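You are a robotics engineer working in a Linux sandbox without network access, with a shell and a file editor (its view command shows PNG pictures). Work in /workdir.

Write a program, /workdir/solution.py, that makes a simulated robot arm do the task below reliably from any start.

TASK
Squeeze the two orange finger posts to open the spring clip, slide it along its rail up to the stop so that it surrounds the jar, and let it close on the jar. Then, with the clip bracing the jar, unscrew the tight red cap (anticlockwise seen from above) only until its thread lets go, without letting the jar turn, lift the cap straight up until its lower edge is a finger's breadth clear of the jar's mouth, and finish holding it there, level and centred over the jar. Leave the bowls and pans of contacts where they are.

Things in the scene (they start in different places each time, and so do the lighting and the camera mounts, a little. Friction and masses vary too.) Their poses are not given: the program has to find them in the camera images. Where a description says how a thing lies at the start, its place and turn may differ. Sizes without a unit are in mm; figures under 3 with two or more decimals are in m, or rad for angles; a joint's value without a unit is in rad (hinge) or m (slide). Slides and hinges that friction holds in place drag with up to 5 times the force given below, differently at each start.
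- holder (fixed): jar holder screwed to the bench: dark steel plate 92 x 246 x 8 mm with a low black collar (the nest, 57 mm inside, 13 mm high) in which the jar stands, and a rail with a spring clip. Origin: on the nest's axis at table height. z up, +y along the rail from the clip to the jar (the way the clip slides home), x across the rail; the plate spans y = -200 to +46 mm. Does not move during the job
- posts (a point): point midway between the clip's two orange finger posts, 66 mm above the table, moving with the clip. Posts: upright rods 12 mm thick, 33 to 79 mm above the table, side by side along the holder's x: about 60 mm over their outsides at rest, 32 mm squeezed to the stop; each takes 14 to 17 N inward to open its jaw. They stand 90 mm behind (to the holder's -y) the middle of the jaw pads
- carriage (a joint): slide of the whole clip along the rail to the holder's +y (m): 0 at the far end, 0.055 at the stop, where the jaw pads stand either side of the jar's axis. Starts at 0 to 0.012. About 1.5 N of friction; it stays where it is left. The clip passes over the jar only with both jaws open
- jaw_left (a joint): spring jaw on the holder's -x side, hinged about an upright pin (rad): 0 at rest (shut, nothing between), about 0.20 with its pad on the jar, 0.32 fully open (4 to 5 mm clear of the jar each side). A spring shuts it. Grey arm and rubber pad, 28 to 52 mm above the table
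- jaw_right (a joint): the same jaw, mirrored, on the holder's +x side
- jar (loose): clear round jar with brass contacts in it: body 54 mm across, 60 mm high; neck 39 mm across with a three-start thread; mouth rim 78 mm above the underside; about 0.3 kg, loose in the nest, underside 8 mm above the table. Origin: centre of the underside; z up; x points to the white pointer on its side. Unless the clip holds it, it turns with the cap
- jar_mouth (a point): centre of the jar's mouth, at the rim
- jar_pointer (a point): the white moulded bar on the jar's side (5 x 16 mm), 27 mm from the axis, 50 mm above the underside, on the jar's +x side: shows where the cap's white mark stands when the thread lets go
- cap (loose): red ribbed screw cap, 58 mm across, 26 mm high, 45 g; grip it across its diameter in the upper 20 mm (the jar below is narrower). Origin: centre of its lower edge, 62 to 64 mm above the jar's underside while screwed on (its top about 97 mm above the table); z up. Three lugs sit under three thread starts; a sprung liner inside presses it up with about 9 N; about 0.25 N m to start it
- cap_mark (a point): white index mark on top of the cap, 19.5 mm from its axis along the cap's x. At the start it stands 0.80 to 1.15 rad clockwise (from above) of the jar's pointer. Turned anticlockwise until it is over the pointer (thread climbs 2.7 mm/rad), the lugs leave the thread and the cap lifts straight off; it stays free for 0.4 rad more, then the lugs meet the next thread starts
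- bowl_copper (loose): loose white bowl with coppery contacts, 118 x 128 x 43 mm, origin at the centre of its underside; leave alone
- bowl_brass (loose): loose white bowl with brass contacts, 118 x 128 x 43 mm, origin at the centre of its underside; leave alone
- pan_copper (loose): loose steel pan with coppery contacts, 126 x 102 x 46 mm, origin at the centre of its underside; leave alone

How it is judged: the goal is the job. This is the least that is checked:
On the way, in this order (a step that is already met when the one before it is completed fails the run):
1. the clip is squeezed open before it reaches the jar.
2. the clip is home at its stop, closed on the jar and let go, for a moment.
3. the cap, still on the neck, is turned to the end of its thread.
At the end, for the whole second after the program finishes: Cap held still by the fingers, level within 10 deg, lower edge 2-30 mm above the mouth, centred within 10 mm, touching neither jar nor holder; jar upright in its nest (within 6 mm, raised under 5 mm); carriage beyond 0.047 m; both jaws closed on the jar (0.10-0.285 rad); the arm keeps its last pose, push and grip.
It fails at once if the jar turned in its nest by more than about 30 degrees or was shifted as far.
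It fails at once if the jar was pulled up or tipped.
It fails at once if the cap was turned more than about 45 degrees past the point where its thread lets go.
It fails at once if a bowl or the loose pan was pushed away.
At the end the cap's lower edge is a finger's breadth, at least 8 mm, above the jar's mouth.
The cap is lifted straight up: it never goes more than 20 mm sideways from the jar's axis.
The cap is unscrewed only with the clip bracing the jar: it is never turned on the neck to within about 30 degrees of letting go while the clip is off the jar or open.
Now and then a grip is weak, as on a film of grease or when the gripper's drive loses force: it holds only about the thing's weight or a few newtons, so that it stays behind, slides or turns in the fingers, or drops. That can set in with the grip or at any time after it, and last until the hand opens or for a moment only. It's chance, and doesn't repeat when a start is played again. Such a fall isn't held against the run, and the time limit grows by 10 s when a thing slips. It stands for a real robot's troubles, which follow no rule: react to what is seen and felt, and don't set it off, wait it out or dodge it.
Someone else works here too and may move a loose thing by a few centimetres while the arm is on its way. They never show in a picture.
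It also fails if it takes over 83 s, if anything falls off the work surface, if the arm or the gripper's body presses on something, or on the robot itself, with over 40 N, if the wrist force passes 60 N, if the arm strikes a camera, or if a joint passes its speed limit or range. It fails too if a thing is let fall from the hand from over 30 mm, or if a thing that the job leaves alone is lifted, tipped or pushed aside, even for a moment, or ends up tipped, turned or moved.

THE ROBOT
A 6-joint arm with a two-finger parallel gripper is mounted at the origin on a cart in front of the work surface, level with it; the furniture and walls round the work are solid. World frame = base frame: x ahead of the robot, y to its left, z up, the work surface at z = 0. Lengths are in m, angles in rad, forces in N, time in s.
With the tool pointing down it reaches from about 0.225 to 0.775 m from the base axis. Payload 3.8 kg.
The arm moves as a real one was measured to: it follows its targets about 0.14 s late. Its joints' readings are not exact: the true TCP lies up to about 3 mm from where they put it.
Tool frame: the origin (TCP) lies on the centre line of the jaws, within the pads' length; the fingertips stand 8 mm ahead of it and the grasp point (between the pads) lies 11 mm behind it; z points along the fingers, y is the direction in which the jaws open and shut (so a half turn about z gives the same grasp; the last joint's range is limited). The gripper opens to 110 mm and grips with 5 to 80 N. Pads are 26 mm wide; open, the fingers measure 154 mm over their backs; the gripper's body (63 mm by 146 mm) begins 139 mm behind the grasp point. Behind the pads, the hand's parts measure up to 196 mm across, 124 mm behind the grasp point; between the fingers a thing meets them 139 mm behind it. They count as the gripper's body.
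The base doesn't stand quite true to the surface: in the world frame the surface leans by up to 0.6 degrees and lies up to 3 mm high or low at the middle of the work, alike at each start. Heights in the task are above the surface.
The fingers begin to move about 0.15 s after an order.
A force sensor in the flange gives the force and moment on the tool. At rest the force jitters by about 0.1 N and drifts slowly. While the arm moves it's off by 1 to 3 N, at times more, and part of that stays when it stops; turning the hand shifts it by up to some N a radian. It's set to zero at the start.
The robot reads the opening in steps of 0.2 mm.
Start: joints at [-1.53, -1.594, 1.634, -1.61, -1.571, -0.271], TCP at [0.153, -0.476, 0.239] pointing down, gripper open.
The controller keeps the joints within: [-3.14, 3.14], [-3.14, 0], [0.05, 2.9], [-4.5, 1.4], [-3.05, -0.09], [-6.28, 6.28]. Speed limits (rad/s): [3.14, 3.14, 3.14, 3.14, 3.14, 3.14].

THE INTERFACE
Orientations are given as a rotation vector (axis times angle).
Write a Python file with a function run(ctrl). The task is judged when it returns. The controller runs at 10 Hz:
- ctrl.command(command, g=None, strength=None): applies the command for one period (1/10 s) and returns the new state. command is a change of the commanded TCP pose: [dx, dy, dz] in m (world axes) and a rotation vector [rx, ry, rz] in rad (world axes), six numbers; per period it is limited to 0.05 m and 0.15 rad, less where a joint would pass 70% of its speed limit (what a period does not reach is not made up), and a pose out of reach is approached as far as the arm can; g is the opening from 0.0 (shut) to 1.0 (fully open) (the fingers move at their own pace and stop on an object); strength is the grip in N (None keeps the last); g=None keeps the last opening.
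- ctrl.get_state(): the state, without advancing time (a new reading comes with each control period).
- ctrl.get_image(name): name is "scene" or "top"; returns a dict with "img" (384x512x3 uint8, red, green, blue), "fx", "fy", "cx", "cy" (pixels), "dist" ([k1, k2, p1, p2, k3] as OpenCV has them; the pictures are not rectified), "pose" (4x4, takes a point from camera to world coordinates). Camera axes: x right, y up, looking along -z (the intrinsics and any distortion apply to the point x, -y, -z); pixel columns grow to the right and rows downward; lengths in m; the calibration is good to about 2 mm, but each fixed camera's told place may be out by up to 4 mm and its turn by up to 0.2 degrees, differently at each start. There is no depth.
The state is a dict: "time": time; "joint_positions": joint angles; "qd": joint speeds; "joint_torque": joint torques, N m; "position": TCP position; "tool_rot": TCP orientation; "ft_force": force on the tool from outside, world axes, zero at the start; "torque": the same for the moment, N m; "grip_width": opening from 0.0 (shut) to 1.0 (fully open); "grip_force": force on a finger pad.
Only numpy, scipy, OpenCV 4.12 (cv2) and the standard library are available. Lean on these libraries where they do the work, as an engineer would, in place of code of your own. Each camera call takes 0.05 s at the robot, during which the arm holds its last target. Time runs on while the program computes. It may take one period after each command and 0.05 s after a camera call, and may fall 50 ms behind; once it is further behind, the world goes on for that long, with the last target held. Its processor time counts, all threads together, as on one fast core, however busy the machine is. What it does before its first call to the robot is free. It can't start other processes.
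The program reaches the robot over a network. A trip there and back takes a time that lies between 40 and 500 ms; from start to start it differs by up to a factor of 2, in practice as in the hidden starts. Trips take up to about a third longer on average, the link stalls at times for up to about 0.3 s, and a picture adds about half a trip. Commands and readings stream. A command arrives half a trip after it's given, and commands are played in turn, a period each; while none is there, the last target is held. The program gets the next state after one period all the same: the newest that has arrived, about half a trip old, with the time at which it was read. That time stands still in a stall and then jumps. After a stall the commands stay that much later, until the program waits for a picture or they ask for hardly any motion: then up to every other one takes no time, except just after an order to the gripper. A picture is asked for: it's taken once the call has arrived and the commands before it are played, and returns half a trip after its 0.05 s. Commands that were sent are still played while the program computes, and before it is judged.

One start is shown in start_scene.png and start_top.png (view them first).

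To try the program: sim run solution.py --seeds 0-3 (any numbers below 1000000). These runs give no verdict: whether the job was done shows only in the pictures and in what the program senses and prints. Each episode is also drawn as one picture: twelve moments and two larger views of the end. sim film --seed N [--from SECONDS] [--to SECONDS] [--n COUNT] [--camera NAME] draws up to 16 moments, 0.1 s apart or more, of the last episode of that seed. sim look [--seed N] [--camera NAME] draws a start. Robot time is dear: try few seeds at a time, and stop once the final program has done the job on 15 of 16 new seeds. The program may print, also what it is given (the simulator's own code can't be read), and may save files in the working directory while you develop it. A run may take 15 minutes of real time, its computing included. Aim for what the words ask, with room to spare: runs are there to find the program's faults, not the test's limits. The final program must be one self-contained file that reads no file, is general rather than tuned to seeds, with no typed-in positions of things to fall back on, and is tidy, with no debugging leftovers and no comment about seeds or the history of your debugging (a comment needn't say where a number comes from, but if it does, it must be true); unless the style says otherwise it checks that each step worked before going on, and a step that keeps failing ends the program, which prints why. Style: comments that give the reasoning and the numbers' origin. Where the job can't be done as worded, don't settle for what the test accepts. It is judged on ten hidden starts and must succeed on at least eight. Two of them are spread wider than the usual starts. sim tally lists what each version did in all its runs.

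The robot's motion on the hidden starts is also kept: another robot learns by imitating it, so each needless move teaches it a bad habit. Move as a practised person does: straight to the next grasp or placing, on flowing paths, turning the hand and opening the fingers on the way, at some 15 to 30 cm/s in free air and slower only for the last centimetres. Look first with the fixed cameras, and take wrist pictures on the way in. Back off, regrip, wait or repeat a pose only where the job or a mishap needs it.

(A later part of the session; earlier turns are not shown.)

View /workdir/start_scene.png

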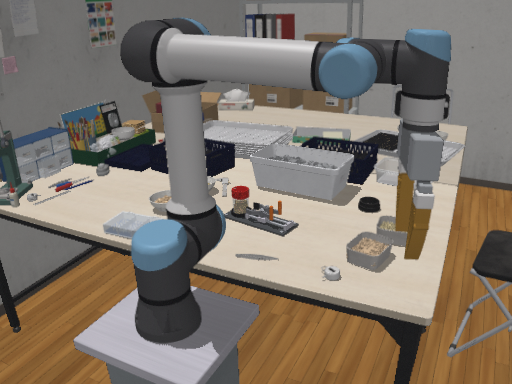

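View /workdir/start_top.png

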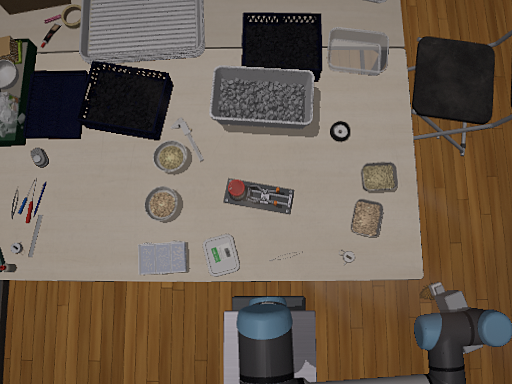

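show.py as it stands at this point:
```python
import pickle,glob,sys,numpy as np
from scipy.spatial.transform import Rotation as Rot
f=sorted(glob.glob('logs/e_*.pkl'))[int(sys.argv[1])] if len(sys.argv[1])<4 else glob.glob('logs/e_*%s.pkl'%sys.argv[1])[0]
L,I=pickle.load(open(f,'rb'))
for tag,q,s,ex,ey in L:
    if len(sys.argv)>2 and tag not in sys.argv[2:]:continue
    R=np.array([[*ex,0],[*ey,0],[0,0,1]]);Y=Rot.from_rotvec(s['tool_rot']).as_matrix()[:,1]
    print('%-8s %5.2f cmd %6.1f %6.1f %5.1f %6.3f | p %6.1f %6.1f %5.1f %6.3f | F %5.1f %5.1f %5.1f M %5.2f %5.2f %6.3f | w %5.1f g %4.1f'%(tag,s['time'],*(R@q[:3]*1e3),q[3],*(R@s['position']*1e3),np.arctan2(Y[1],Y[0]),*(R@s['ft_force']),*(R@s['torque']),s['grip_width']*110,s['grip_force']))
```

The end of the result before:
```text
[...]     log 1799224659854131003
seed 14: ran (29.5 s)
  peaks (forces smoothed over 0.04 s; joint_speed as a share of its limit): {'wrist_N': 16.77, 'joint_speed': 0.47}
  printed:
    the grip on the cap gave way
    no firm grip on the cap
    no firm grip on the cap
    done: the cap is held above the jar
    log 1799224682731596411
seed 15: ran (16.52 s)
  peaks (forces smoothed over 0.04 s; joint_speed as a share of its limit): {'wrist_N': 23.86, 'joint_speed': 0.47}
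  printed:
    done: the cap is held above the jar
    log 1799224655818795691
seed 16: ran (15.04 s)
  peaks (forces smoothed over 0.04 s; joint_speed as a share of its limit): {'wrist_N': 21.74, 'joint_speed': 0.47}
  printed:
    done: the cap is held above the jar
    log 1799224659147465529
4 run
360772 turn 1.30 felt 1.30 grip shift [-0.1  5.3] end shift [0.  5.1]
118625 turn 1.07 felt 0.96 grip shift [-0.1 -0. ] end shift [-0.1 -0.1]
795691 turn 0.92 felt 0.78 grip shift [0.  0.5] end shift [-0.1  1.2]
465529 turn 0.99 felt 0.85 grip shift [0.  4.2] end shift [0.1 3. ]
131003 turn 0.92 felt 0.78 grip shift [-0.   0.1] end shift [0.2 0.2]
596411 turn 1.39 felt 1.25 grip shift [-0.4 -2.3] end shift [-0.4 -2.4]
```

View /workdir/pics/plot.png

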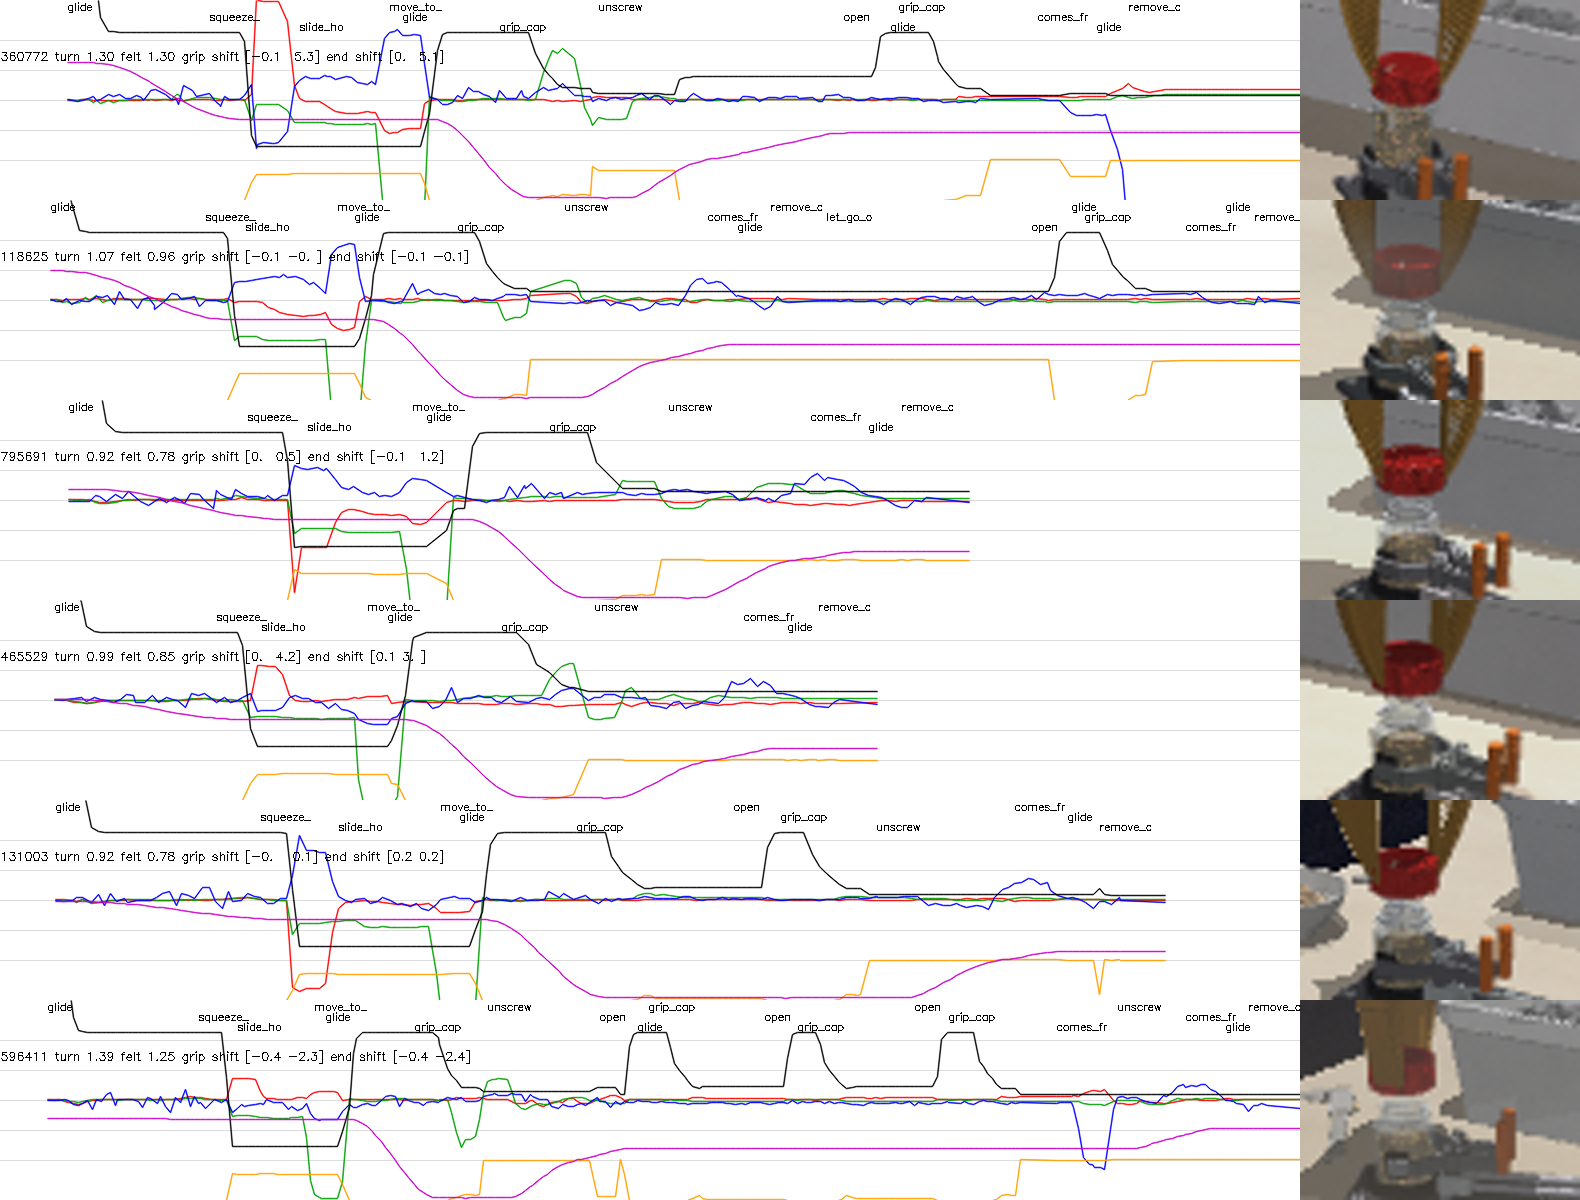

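```bash
cd /workdir; python3 show.py 360772 | tail -n 52| sed 's/  */ /g' | cut -d' ' -f1,2,6,12,15-18,22,24-; echo; python3 show.py 360772 grip_cap unscrew| sed -n 14,36p| sed 's/  */ /g' | cut -d' ' -f1,2,6,12-18,22,24-; echo; python3 show.py 596411 | sed -n '95,225p' | sed 's/  */ /g' | cut -d' ' -f1,2,6,12,13,17,22,24-
```

```text
grip_cap 17.84 86.6 86.5 F -2.2 0.6 -0.4 0.027 w 65.2 g 0.0
grip_cap 18.06 86.6 86.5 F -2.3 0.7 -0.2 0.018 w 58.4 g 0.0
grip_cap 18.12 86.6 86.6 F -2.1 0.7 -0.4 0.029 w 56.9 g 1.2
grip_cap 18.27 86.6 86.5 F -1.5 0.9 -0.2 0.034 w 55.8 g 5.0
grip_cap 18.37 86.6 86.5 F -1.9 0.7 -0.3 0.035 w 55.8 g 5.0
grip_cap 18.44 86.6 86.5 F -1.8 0.7 -0.4 0.029 w 55.8 g 5.0
grip_cap 18.54 86.6 86.6 F -1.7 0.7 0.3 0.034 w 55.8 g 5.0
grip_cap 18.54 86.6 86.6 F -1.7 0.7 0.3 0.034 w 55.8 g 5.0
grip_cap 18.73 86.6 86.6 F -1.7 0.8 0.1 0.043 w 52.3 g 40.2
comes_fr 19.61 87.6 86.6 F -1.7 0.7 0.2 0.046 w 52.3 g 40.2
comes_fr 19.71 88.6 86.5 F -2.0 0.4 0.1 0.042 w 52.3 g 40.2
comes_fr 19.82 88.6 86.6 F -1.9 0.8 -0.1 0.049 w 52.3 g 40.2
comes_fr 19.89 88.6 86.6 F -1.8 0.9 -0.0 0.054 w 52.3 g 40.2
comes_fr 19.93 88.6 86.6 F -2.2 0.9 -0.1 0.047 w 52.3 g 40.2
comes_fr 20.03 88.6 86.6 F -1.7 0.6 -0.1 0.044 w 52.3 g 40.2
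comes_fr 20.24 88.6 87.2 F -2.3 0.7 -2.1 0.034 w 53.4 g 23.4
comes_fr 20.34 89.2 87.9 F -2.9 0.3 -2.6 0.049 w 53.4 g 23.5
comes_fr 20.43 89.9 88.2 F -2.3 -0.0 -2.6 0.043 w 53.4 g 23.5
comes_fr 20.52 90.2 88.3 F -2.2 -0.1 -2.5 0.051 w 53.4 g 23.5
comes_fr 20.64 90.3 88.4 F -2.6 -0.0 -2.6 0.049 w 53.4 g 23.5
glide 20.73 93.6 88.3 F -2.4 -0.3 -2.4 0.054 w 53.4 g 23.5
glide 20.83 100.4 88.3 F -2.5 0.1 -2.6 0.054 w 53.4 g 23.5
glide 20.90 107.2 88.6 F -2.7 -0.7 -2.4 0.045 w 53.4 g 23.5
glide 20.98 113.6 89.0 F -2.5 -0.1 -5.1 0.074 w 52.1 g 40.0
glide 21.12 117.6 89.2 F -2.5 0.7 -8.3 0.104 w 52.1 g 40.0
glide 21.23 119.2 89.5 F -1.4 0.6 -11.5 0.113 w 52.1 g 40.0
remove_c 21.33 119.2 91.0 F -0.4 0.6 -23.4 0.121 w 52.1 g 40.0
remove_c 21.42 119.2 94.9 F -1.4 0.7 -20.1 0.060 w 52.1 g 40.0
remove_c 21.52 119.2 101.4 F -1.3 -0.4 -20.5 0.043 w 52.1 g 40.0
remove_c 21.63 119.2 108.7 F -2.5 0.7 -20.1 0.041 w 52.1 g 40.0
remove_c 21.73 119.2 113.5 F -2.0 0.0 -19.4 0.029 w 52.1 g 40.0
remove_c 21.83 119.2 115.9 F -2.4 0.0 -19.9 0.037 w 52.1 g 40.0
remove_c 21.94 119.2 116.7 F -2.4 0.4 -20.5 0.049 w 52.1 g 40.0
remove_c 22.04 119.2 116.8 F -1.9 0.3 -21.0 0.057 w 52.1 g 40.0
remove_c 22.09 119.2 116.8 F -2.0 0.5 -21.3 0.051 w 52.1 g 40.0
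remove_c 22.19 119.2 116.8 F -2.0 0.6 -21.4 0.054 w 52.1 g 40.0
remove_c 22.29 119.2 116.8 F -2.0 0.7 -21.5 0.042 w 52.1 g 40.0
remove_c 22.44 119.2 116.8 F -1.8 0.6 -21.2 0.055 w 52.1 g 40.0
remove_c 22.54 119.2 116.8 F -1.8 0.5 -21.4 0.048 w 52.1 g 40.0
remove_c 22.65 119.2 116.8 F -1.8 0.5 -21.0 0.049 w 52.1 g 40.0
remove_c 22.73 119.2 116.8 F -1.9 0.4 -21.3 0.045 w 52.1 g 40.0
remove_c 22.80 119.2 116.8 F -1.7 0.5 -21.3 0.045 w 52.1 g 40.0
remove_c 22.90 119.2 116.8 F -2.0 0.4 -21.5 0.046 w 52.1 g 40.0
remove_c 23.03 119.2 116.8 F -1.7 0.5 -21.1 0.043 w 52.1 g 40.0
remove_c 23.15 119.2 116.8 F -1.9 0.5 -21.2 0.044 w 52.1 g 40.0
remove_c 23.24 119.2 116.8 F -2.0 0.5 -21.2 0.049 w 52.1 g 40.0
remove_c 23.34 119.2 116.8 F -2.0 0.6 -21.4 0.044 w 52.1 g 40.0
remove_c 23.43 119.2 116.8 F -1.9 0.4 -21.1 0.046 w 52.1 g 40.0
remove_c 23.53 119.2 116.8 F -2.0 0.4 -21.4 0.047 w 52.1 g 40.0
remove_c 23.57 119.2 116.8 F -1.9 0.6 -21.2 0.047 w 52.1 g 40.0
remove_c 23.62 119.2 116.8 F -2.1 0.5 -21.1 0.040 w 52.1 g 40.0
remove_c 24.57 119.2 116.7 F -2.1 0.4 -21.5 0.038 w 52.1 g 40.0

grip_cap 10.64 85.0 85.6 -2.390 | F -3.7 11.1 2.8 0.043 w 56.2 g 5.0
grip_cap 10.87 85.0 85.3 -2.390 | F -3.5 9.7 0.7 0.037 w 56.0 g 5.0
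grip_cap 10.97 85.0 85.2 -2.390 | F -3.2 5.4 0.7 0.040 w 55.8 g 5.0
grip_cap 11.06 85.0 85.0 -2.391 | F -3.2 1.2 0.6 0.037 w 55.8 g 5.0
grip_cap 11.16 85.0 84.9 -2.391 | F -4.0 -0.1 0.6 0.033 w 55.8 g 5.0
grip_cap 11.21 85.0 84.9 -2.391 | F -2.9 -2.4 -0.2 0.079 w 53.6 g 33.3
unscrew 11.31 85.1 84.9 -2.391 | F -2.5 0.0 0.2 0.097 w 53.2 g 29.7
unscrew 11.47 85.2 84.9 -2.391 | F -2.8 -0.3 -0.1 0.080 w 53.2 g 29.7
unscrew 11.54 85.4 84.9 -2.391 | F -2.9 -0.3 0.3 0.088 w 53.2 g 29.7
unscrew 11.64 85.6 84.8 -2.391 | F -2.6 -0.4 0.4 0.087 w 53.2 g 29.7
unscrew 11.75 85.8 84.9 -2.391 | F -2.5 -0.6 0.1 0.086 w 53.2 g 29.7
unscrew 11.85 86.0 84.8 -2.391 | F -2.8 -0.4 0.3 0.079 w 53.2 g 29.7
unscrew 11.96 86.2 84.9 -2.378 | F -3.4 2.1 0.5 -0.009 w 53.2 g 29.8
unscrew 12.03 86.4 85.0 -2.355 | F -4.0 3.4 0.7 -0.020 w 53.2 g 29.8
unscrew 12.12 86.6 85.2 -2.309 | F -3.0 3.6 1.1 -0.022 w 53.2 g 29.7
unscrew 12.28 86.8 85.5 -2.212 | F -3.7 2.6 0.1 -0.023 w 53.2 g 29.7
unscrew 12.37 86.9 85.7 -2.149 | F -3.6 2.6 0.8 -0.022 w 53.2 g 29.7
unscrew 12.45 87.0 85.8 -2.090 | F -4.3 2.6 0.7 -0.016 w 53.2 g 29.7
unscrew 12.57 87.1 86.1 -2.003 | F -3.0 2.7 -0.2 -0.025 w 53.0 g 29.7
unscrew 12.68 87.1 86.3 -1.933 | F -3.7 1.8 -0.7 -0.027 w 53.0 g 29.7
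unscrew 12.74 87.2 86.4 -1.886 | F -3.7 2.3 -0.0 -0.019 w 53.0 g 29.7
unscrew 12.84 87.2 86.6 -1.821 | F -4.4 1.8 -0.2 0.046 w 60.2 g 0.0
unscrew 12.97 87.3 86.8 -1.754 | F -3.5 1.7 -0.2 0.044 w 61.5 g 0.0

unscrew 10.44 85.1 85.1 -1.287 3.9 0.018 w 54.3 g 40.0
unscrew 10.54 85.2 85.1 -1.287 4.3 0.013 w 54.3 g 40.0
unscrew 10.59 85.4 85.1 -1.287 4.5 0.025 w 54.3 g 40.0
unscrew 10.68 85.6 85.1 -1.287 4.7 0.018 w 54.3 g 40.0
unscrew 10.87 85.8 85.0 -1.286 4.2 -0.006 w 54.3 g 40.0
unscrew 10.94 86.0 85.0 -1.279 3.3 -0.084 w 54.3 g 40.0
unscrew 11.04 86.2 85.1 -1.254 1.1 -0.085 w 54.3 g 40.0
unscrew 11.16 86.4 85.3 -1.196 -0.6 -0.083 w 54.3 g 40.0
unscrew 11.26 86.6 85.4 -1.131 -0.2 -0.102 w 54.3 g 40.0
unscrew 11.36 86.8 85.6 -1.063 -0.8 -0.076 w 54.3 g 40.0
unscrew 11.40 86.9 85.7 -1.034 0.3 -0.093 w 54.3 g 40.0
unscrew 11.56 87.0 86.0 -0.923 0.2 -0.082 w 54.3 g 40.0
unscrew 11.64 87.1 86.1 -0.865 0.7 -0.090 w 54.3 g 40.0
unscrew 11.72 87.1 86.3 -0.812 -0.3 -0.082 w 54.3 g 40.0
unscrew 11.82 87.2 86.5 -0.744 -0.2 -0.078 w 54.3 g 40.0
unscrew 11.96 87.2 86.7 -0.663 0.8 -0.084 w 54.3 g 40.0
unscrew 12.04 87.3 86.8 -0.625 1.0 -0.069 w 54.3 g 40.0
unscrew 12.18 87.4 86.9 -0.577 1.4 -0.060 w 54.3 g 40.0
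unscrew 12.28 87.5 87.0 -0.549 1.1 -0.058 w 54.3 g 40.0
unscrew 12.38 87.5 87.0 -0.526 1.4 -0.069 w 54.3 g 40.0
unscrew 12.46 87.6 87.1 -0.511 1.2 -0.071 w 54.3 g 40.0
unscrew 12.53 87.7 87.1 -0.499 0.7 -0.073 w 54.3 g 40.0
unscrew 12.62 87.7 87.2 -0.479 0.5 -0.062 w 54.3 g 40.0
unscrew 12.78 87.8 87.4 -0.440 1.7 -0.034 w 56.2 g 3.3
open 12.84 87.8 87.4 -0.423 1.2 -0.026 w 56.2 g 3.2
open 12.97 87.8 87.6 -0.388 0.9 -0.023 w 56.2 g 3.2
open 13.07 87.8 87.6 -0.362 1.3 -0.035 w 56.2 g 3.2
open 13.18 87.8 87.7 -0.335 0.9 -0.019 w 56.2 g 3.2
open 13.28 87.8 87.8 -0.313 0.6 -0.062 w 52.5 g 40.2
open 13.38 87.8 87.8 -0.302 0.7 -0.057 w 53.0 g 25.0
open 13.47 87.8 87.8 -0.298 0.9 -0.013 w 76.7 g 0.0
open 13.57 87.8 87.8 -0.297 0.8 -0.021 w 82.8 g 0.0
glide 13.65 87.0 87.8 -0.297 0.9 -0.012 w 83.7 g 0.0
glide 13.75 86.6 87.8 -0.297 0.6 -0.010 w 83.9 g 0.0
grip_cap 13.88 86.6 87.8 -0.297 0.6 -0.011 w 83.9 g 0.0
grip_cap 13.97 86.6 87.8 -0.297 0.8 -0.008 w 83.9 g 0.0
grip_cap 14.06 86.6 87.5 -0.297 0.8 -0.012 w 83.9 g 0.0
grip_cap 14.16 86.6 87.0 -0.297 0.6 -0.016 w 83.9 g 0.0
grip_cap 14.27 86.6 86.6 -0.297 1.2 -0.017 w 83.9 g 0.0
grip_cap 14.36 86.6 86.5 -0.297 1.0 -0.022 w 76.3 g 0.0
grip_cap 14.45 86.6 86.6 -0.297 1.1 -0.026 w 68.2 g 0.0
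grip_cap 14.55 86.6 86.5 -0.297 1.2 -0.017 w 64.5 g 0.0
grip_cap 14.67 86.6 86.6 -0.297 0.9 -0.012 w 61.0 g 0.0
grip_cap 14.72 86.6 86.5 -0.297 0.6 -0.013 w 59.5 g 0.0
grip_cap 14.82 86.6 86.5 -0.297 0.6 -0.018 w 56.9 g 1.0
grip_cap 14.97 86.6 86.5 -0.297 0.7 -0.004 w 55.8 g 5.0
grip_cap 15.04 86.6 86.5 -0.297 0.5 -0.020 w 56.7 g 1.6
grip_cap 15.13 86.6 86.6 -0.297 0.8 -0.016 w 56.9 g 1.0
grip_cap 15.23 86.6 86.6 -0.297 0.6 -0.019 w 56.9 g 1.0
grip_cap 15.33 86.6 86.5 -0.297 0.3 -0.007 w 56.9 g 1.0
grip_cap 15.46 86.6 86.6 -0.297 0.8 -0.014 w 56.9 g 1.0
grip_cap 15.55 86.6 86.5 -0.297 0.3 -0.013 w 56.9 g 1.0
grip_cap 15.62 86.6 86.5 -0.297 0.4 -0.007 w 56.9 g 1.0
grip_cap 15.75 86.6 86.6 -0.297 0.6 -0.018 w 56.9 g 1.0
grip_cap 15.88 86.6 86.5 -0.297 0.7 -0.012 w 56.9 g 1.0
grip_cap 15.97 86.6 86.6 -0.297 0.7 -0.010 w 56.9 g 1.0
grip_cap 16.07 86.6 86.5 -0.297 0.5 -0.015 w 56.9 g 1.0
grip_cap 16.07 86.6 86.5 -0.297 0.5 -0.015 w 56.9 g 1.0
grip_cap 16.27 86.6 86.5 -0.297 0.4 -0.019 w 56.9 g 1.0
open 16.38 86.6 86.6 -0.297 0.2 -0.019 w 56.9 g 1.0
open 16.48 86.6 86.6 -0.297 0.7 -0.022 w 56.9 g 1.0
open 16.58 86.6 86.5 -0.297 0.5 -0.017 w 56.9 g 1.0
open 16.67 86.6 86.5 -0.297 0.6 -0.015 w 56.9 g 1.0
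open 16.77 86.6 86.5 -0.297 0.5 -0.009 w 56.9 g 1.0
open 16.87 86.6 86.5 -0.297 0.4 -0.006 w 70.9 g 0.0
open 16.98 86.6 86.5 -0.297 0.7 -0.008 w 82.6 g 0.0
grip_cap 17.08 86.6 86.6 -0.297 0.5 -0.008 w 83.9 g 0.0
grip_cap 17.18 86.6 86.6 -0.297 0.5 -0.007 w 83.9 g 0.0
grip_cap 17.27 86.6 86.5 -0.297 0.8 -0.006 w 83.9 g 0.0
grip_cap 17.35 86.6 86.5 -0.297 0.6 -0.009 w 83.9 g 0.0
grip_cap 17.45 86.6 86.5 -0.297 0.1 -0.008 w 83.9 g 0.0
grip_cap 17.57 86.6 86.5 -0.297 0.4 -0.013 w 77.6 g 0.0
grip_cap 17.66 86.6 86.5 -0.297 0.5 0.001 w 68.7 g 0.0
grip_cap 17.76 86.6 86.5 -0.297 0.7 -0.006 w 64.7 g 0.0
grip_cap 17.86 86.6 86.5 -0.297 0.4 -0.016 w 61.7 g 0.0
grip_cap 17.95 86.6 86.5 -0.297 0.5 -0.005 w 59.3 g 0.0
grip_cap 18.02 86.6 86.5 -0.297 0.3 -0.006 w 57.6 g 0.2
grip_cap 18.12 86.6 86.5 -0.297 -0.1 0.002 w 55.8 g 5.0
grip_cap 18.26 86.6 86.5 -0.297 -0.0 -0.004 w 56.5 g 2.0
grip_cap 18.34 86.6 86.6 -0.297 -0.1 -0.005 w 56.9 g 1.1
grip_cap 18.48 86.6 86.6 -0.297 -0.3 -0.005 w 56.9 g 1.1
grip_cap 18.57 86.6 86.5 -0.297 0.1 0.003 w 56.9 g 1.1
grip_cap 18.66 86.6 86.6 -0.297 0.1 0.001 w 56.9 g 1.1
grip_cap 18.75 86.6 86.5 -0.297 -0.0 -0.001 w 56.9 g 1.1
grip_cap 18.85 86.6 86.5 -0.297 -0.1 -0.005 w 56.9 g 1.1
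grip_cap 18.98 86.6 86.5 -0.297 0.0 -0.004 w 56.9 g 1.1
grip_cap 19.03 86.6 86.6 -0.297 -0.1 0.001 w 56.9 g 1.1
grip_cap 19.18 86.6 86.5 -0.297 -0.2 0.002 w 56.9 g 1.1
grip_cap 19.26 86.6 86.6 -0.297 -0.2 -0.002 w 56.9 g 1.1
grip_cap 19.32 86.6 86.5 -0.297 -0.1 -0.008 w 56.9 g 1.1
grip_cap 19.47 86.6 86.6 -0.297 0.1 -0.002 w 56.9 g 1.1
open 19.57 86.6 86.6 -0.297 -0.2 -0.001 w 56.9 g 1.1
open 19.68 86.6 86.5 -0.297 0.0 -0.002 w 56.9 g 1.1
open 19.77 86.6 86.5 -0.297 -0.4 -0.000 w 56.9 g 1.1
open 19.88 86.6 86.5 -0.297 -0.0 0.002 w 56.9 g 1.1
open 19.97 86.6 86.6 -0.297 -0.0 0.002 w 56.9 g 1.1
open 20.07 86.6 86.5 -0.297 0.4 -0.008 w 61.7 g 0.0
open 20.16 86.6 86.6 -0.297 0.3 -0.003 w 80.2 g 0.0
open 20.28 86.6 86.5 -0.297 0.3 -0.005 w 83.7 g 0.0
grip_cap 20.31 86.6 86.5 -0.297 -0.0 -0.005 w 83.9 g 0.0
grip_cap 20.31 86.6 86.5 -0.297 -0.0 -0.005 w 83.9 g 0.0
grip_cap 20.57 86.6 86.5 -0.297 0.3 0.006 w 83.9 g 0.0
grip_cap 20.64 86.6 86.5 -0.297 0.3 -0.004 w 83.9 g 0.0
grip_cap 20.74 86.6 86.6 -0.297 0.3 -0.005 w 83.9 g 0.0
grip_cap 20.83 86.6 86.5 -0.297 0.2 0.001 w 83.9 g 0.0
grip_cap 20.98 86.6 86.5 -0.297 0.2 -0.004 w 69.3 g 0.0
grip_cap 21.05 86.6 86.5 -0.297 0.1 0.000 w 66.7 g 0.0
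grip_cap 21.15 86.6 86.6 -0.297 0.4 -0.006 w 63.4 g 0.0
grip_cap 21.24 86.6 86.5 -0.297 0.3 -0.011 w 60.6 g 0.0
grip_cap 21.34 86.6 86.5 -0.297 0.2 -0.006 w 57.8 g 0.1
grip_cap 21.44 86.6 86.6 -0.297 -0.1 0.000 w 55.8 g 5.0
grip_cap 21.57 86.6 86.5 -0.297 0.1 -0.005 w 55.8 g 5.0
grip_cap 21.67 86.6 86.5 -0.297 -0.1 -0.001 w 55.8 g 5.0
grip_cap 21.75 86.6 86.6 -0.297 0.2 -0.008 w 55.8 g 5.0
grip_cap 21.85 86.6 86.6 -0.297 -0.0 -0.005 w 52.5 g 40.0
comes_fr 22.62 87.6 86.5 -0.297 -0.1 -0.002 w 52.5 g 40.0
comes_fr 22.70 88.6 86.6 -0.297 -0.0 -0.000 w 52.5 g 40.0
comes_fr 22.80 88.6 86.6 -0.297 -0.2 -0.006 w 52.5 g 40.0
comes_fr 22.94 88.6 86.6 -0.297 -0.2 -0.003 w 52.5 g 40.0
comes_fr 22.99 88.6 86.6 -0.297 -0.0 -0.002 w 52.5 g 39.9
comes_fr 23.09 88.6 86.8 -0.297 0.1 0.014 w 52.5 g 39.9
comes_fr 23.20 88.8 87.2 -0.297 -0.3 0.050 w 52.5 g 40.0
comes_fr 23.33 86.6 87.4 -0.297 -0.3 0.060 w 52.5 g 40.0
comes_fr 23.39 86.6 87.4 -0.297 -0.4 0.061 w 52.5 g 40.0
comes_fr 23.43 86.6 87.4 -0.297 -0.5 0.053 w 52.5 g 40.0
comes_fr 23.56 86.6 87.4 -0.297 -0.3 0.062 w 52.5 g 40.0
comes_fr 23.66 86.6 87.4 -0.297 -0.3 0.063 w 52.5 g 40.0
comes_fr 23.83 86.6 86.7 -0.297 0.3 0.015 w 52.5 g 40.1
unscrew 23.93 86.6 86.5 -0.297 0.2 0.003 w 52.5 g 40.1
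unscrew 24.02 86.8 86.6 -0.297 0.2 0.002 w 52.5 g 40.1
unscrew 24.13 86.9 86.6 -0.297 0.2 0.003 w 52.5 g 40.1
```

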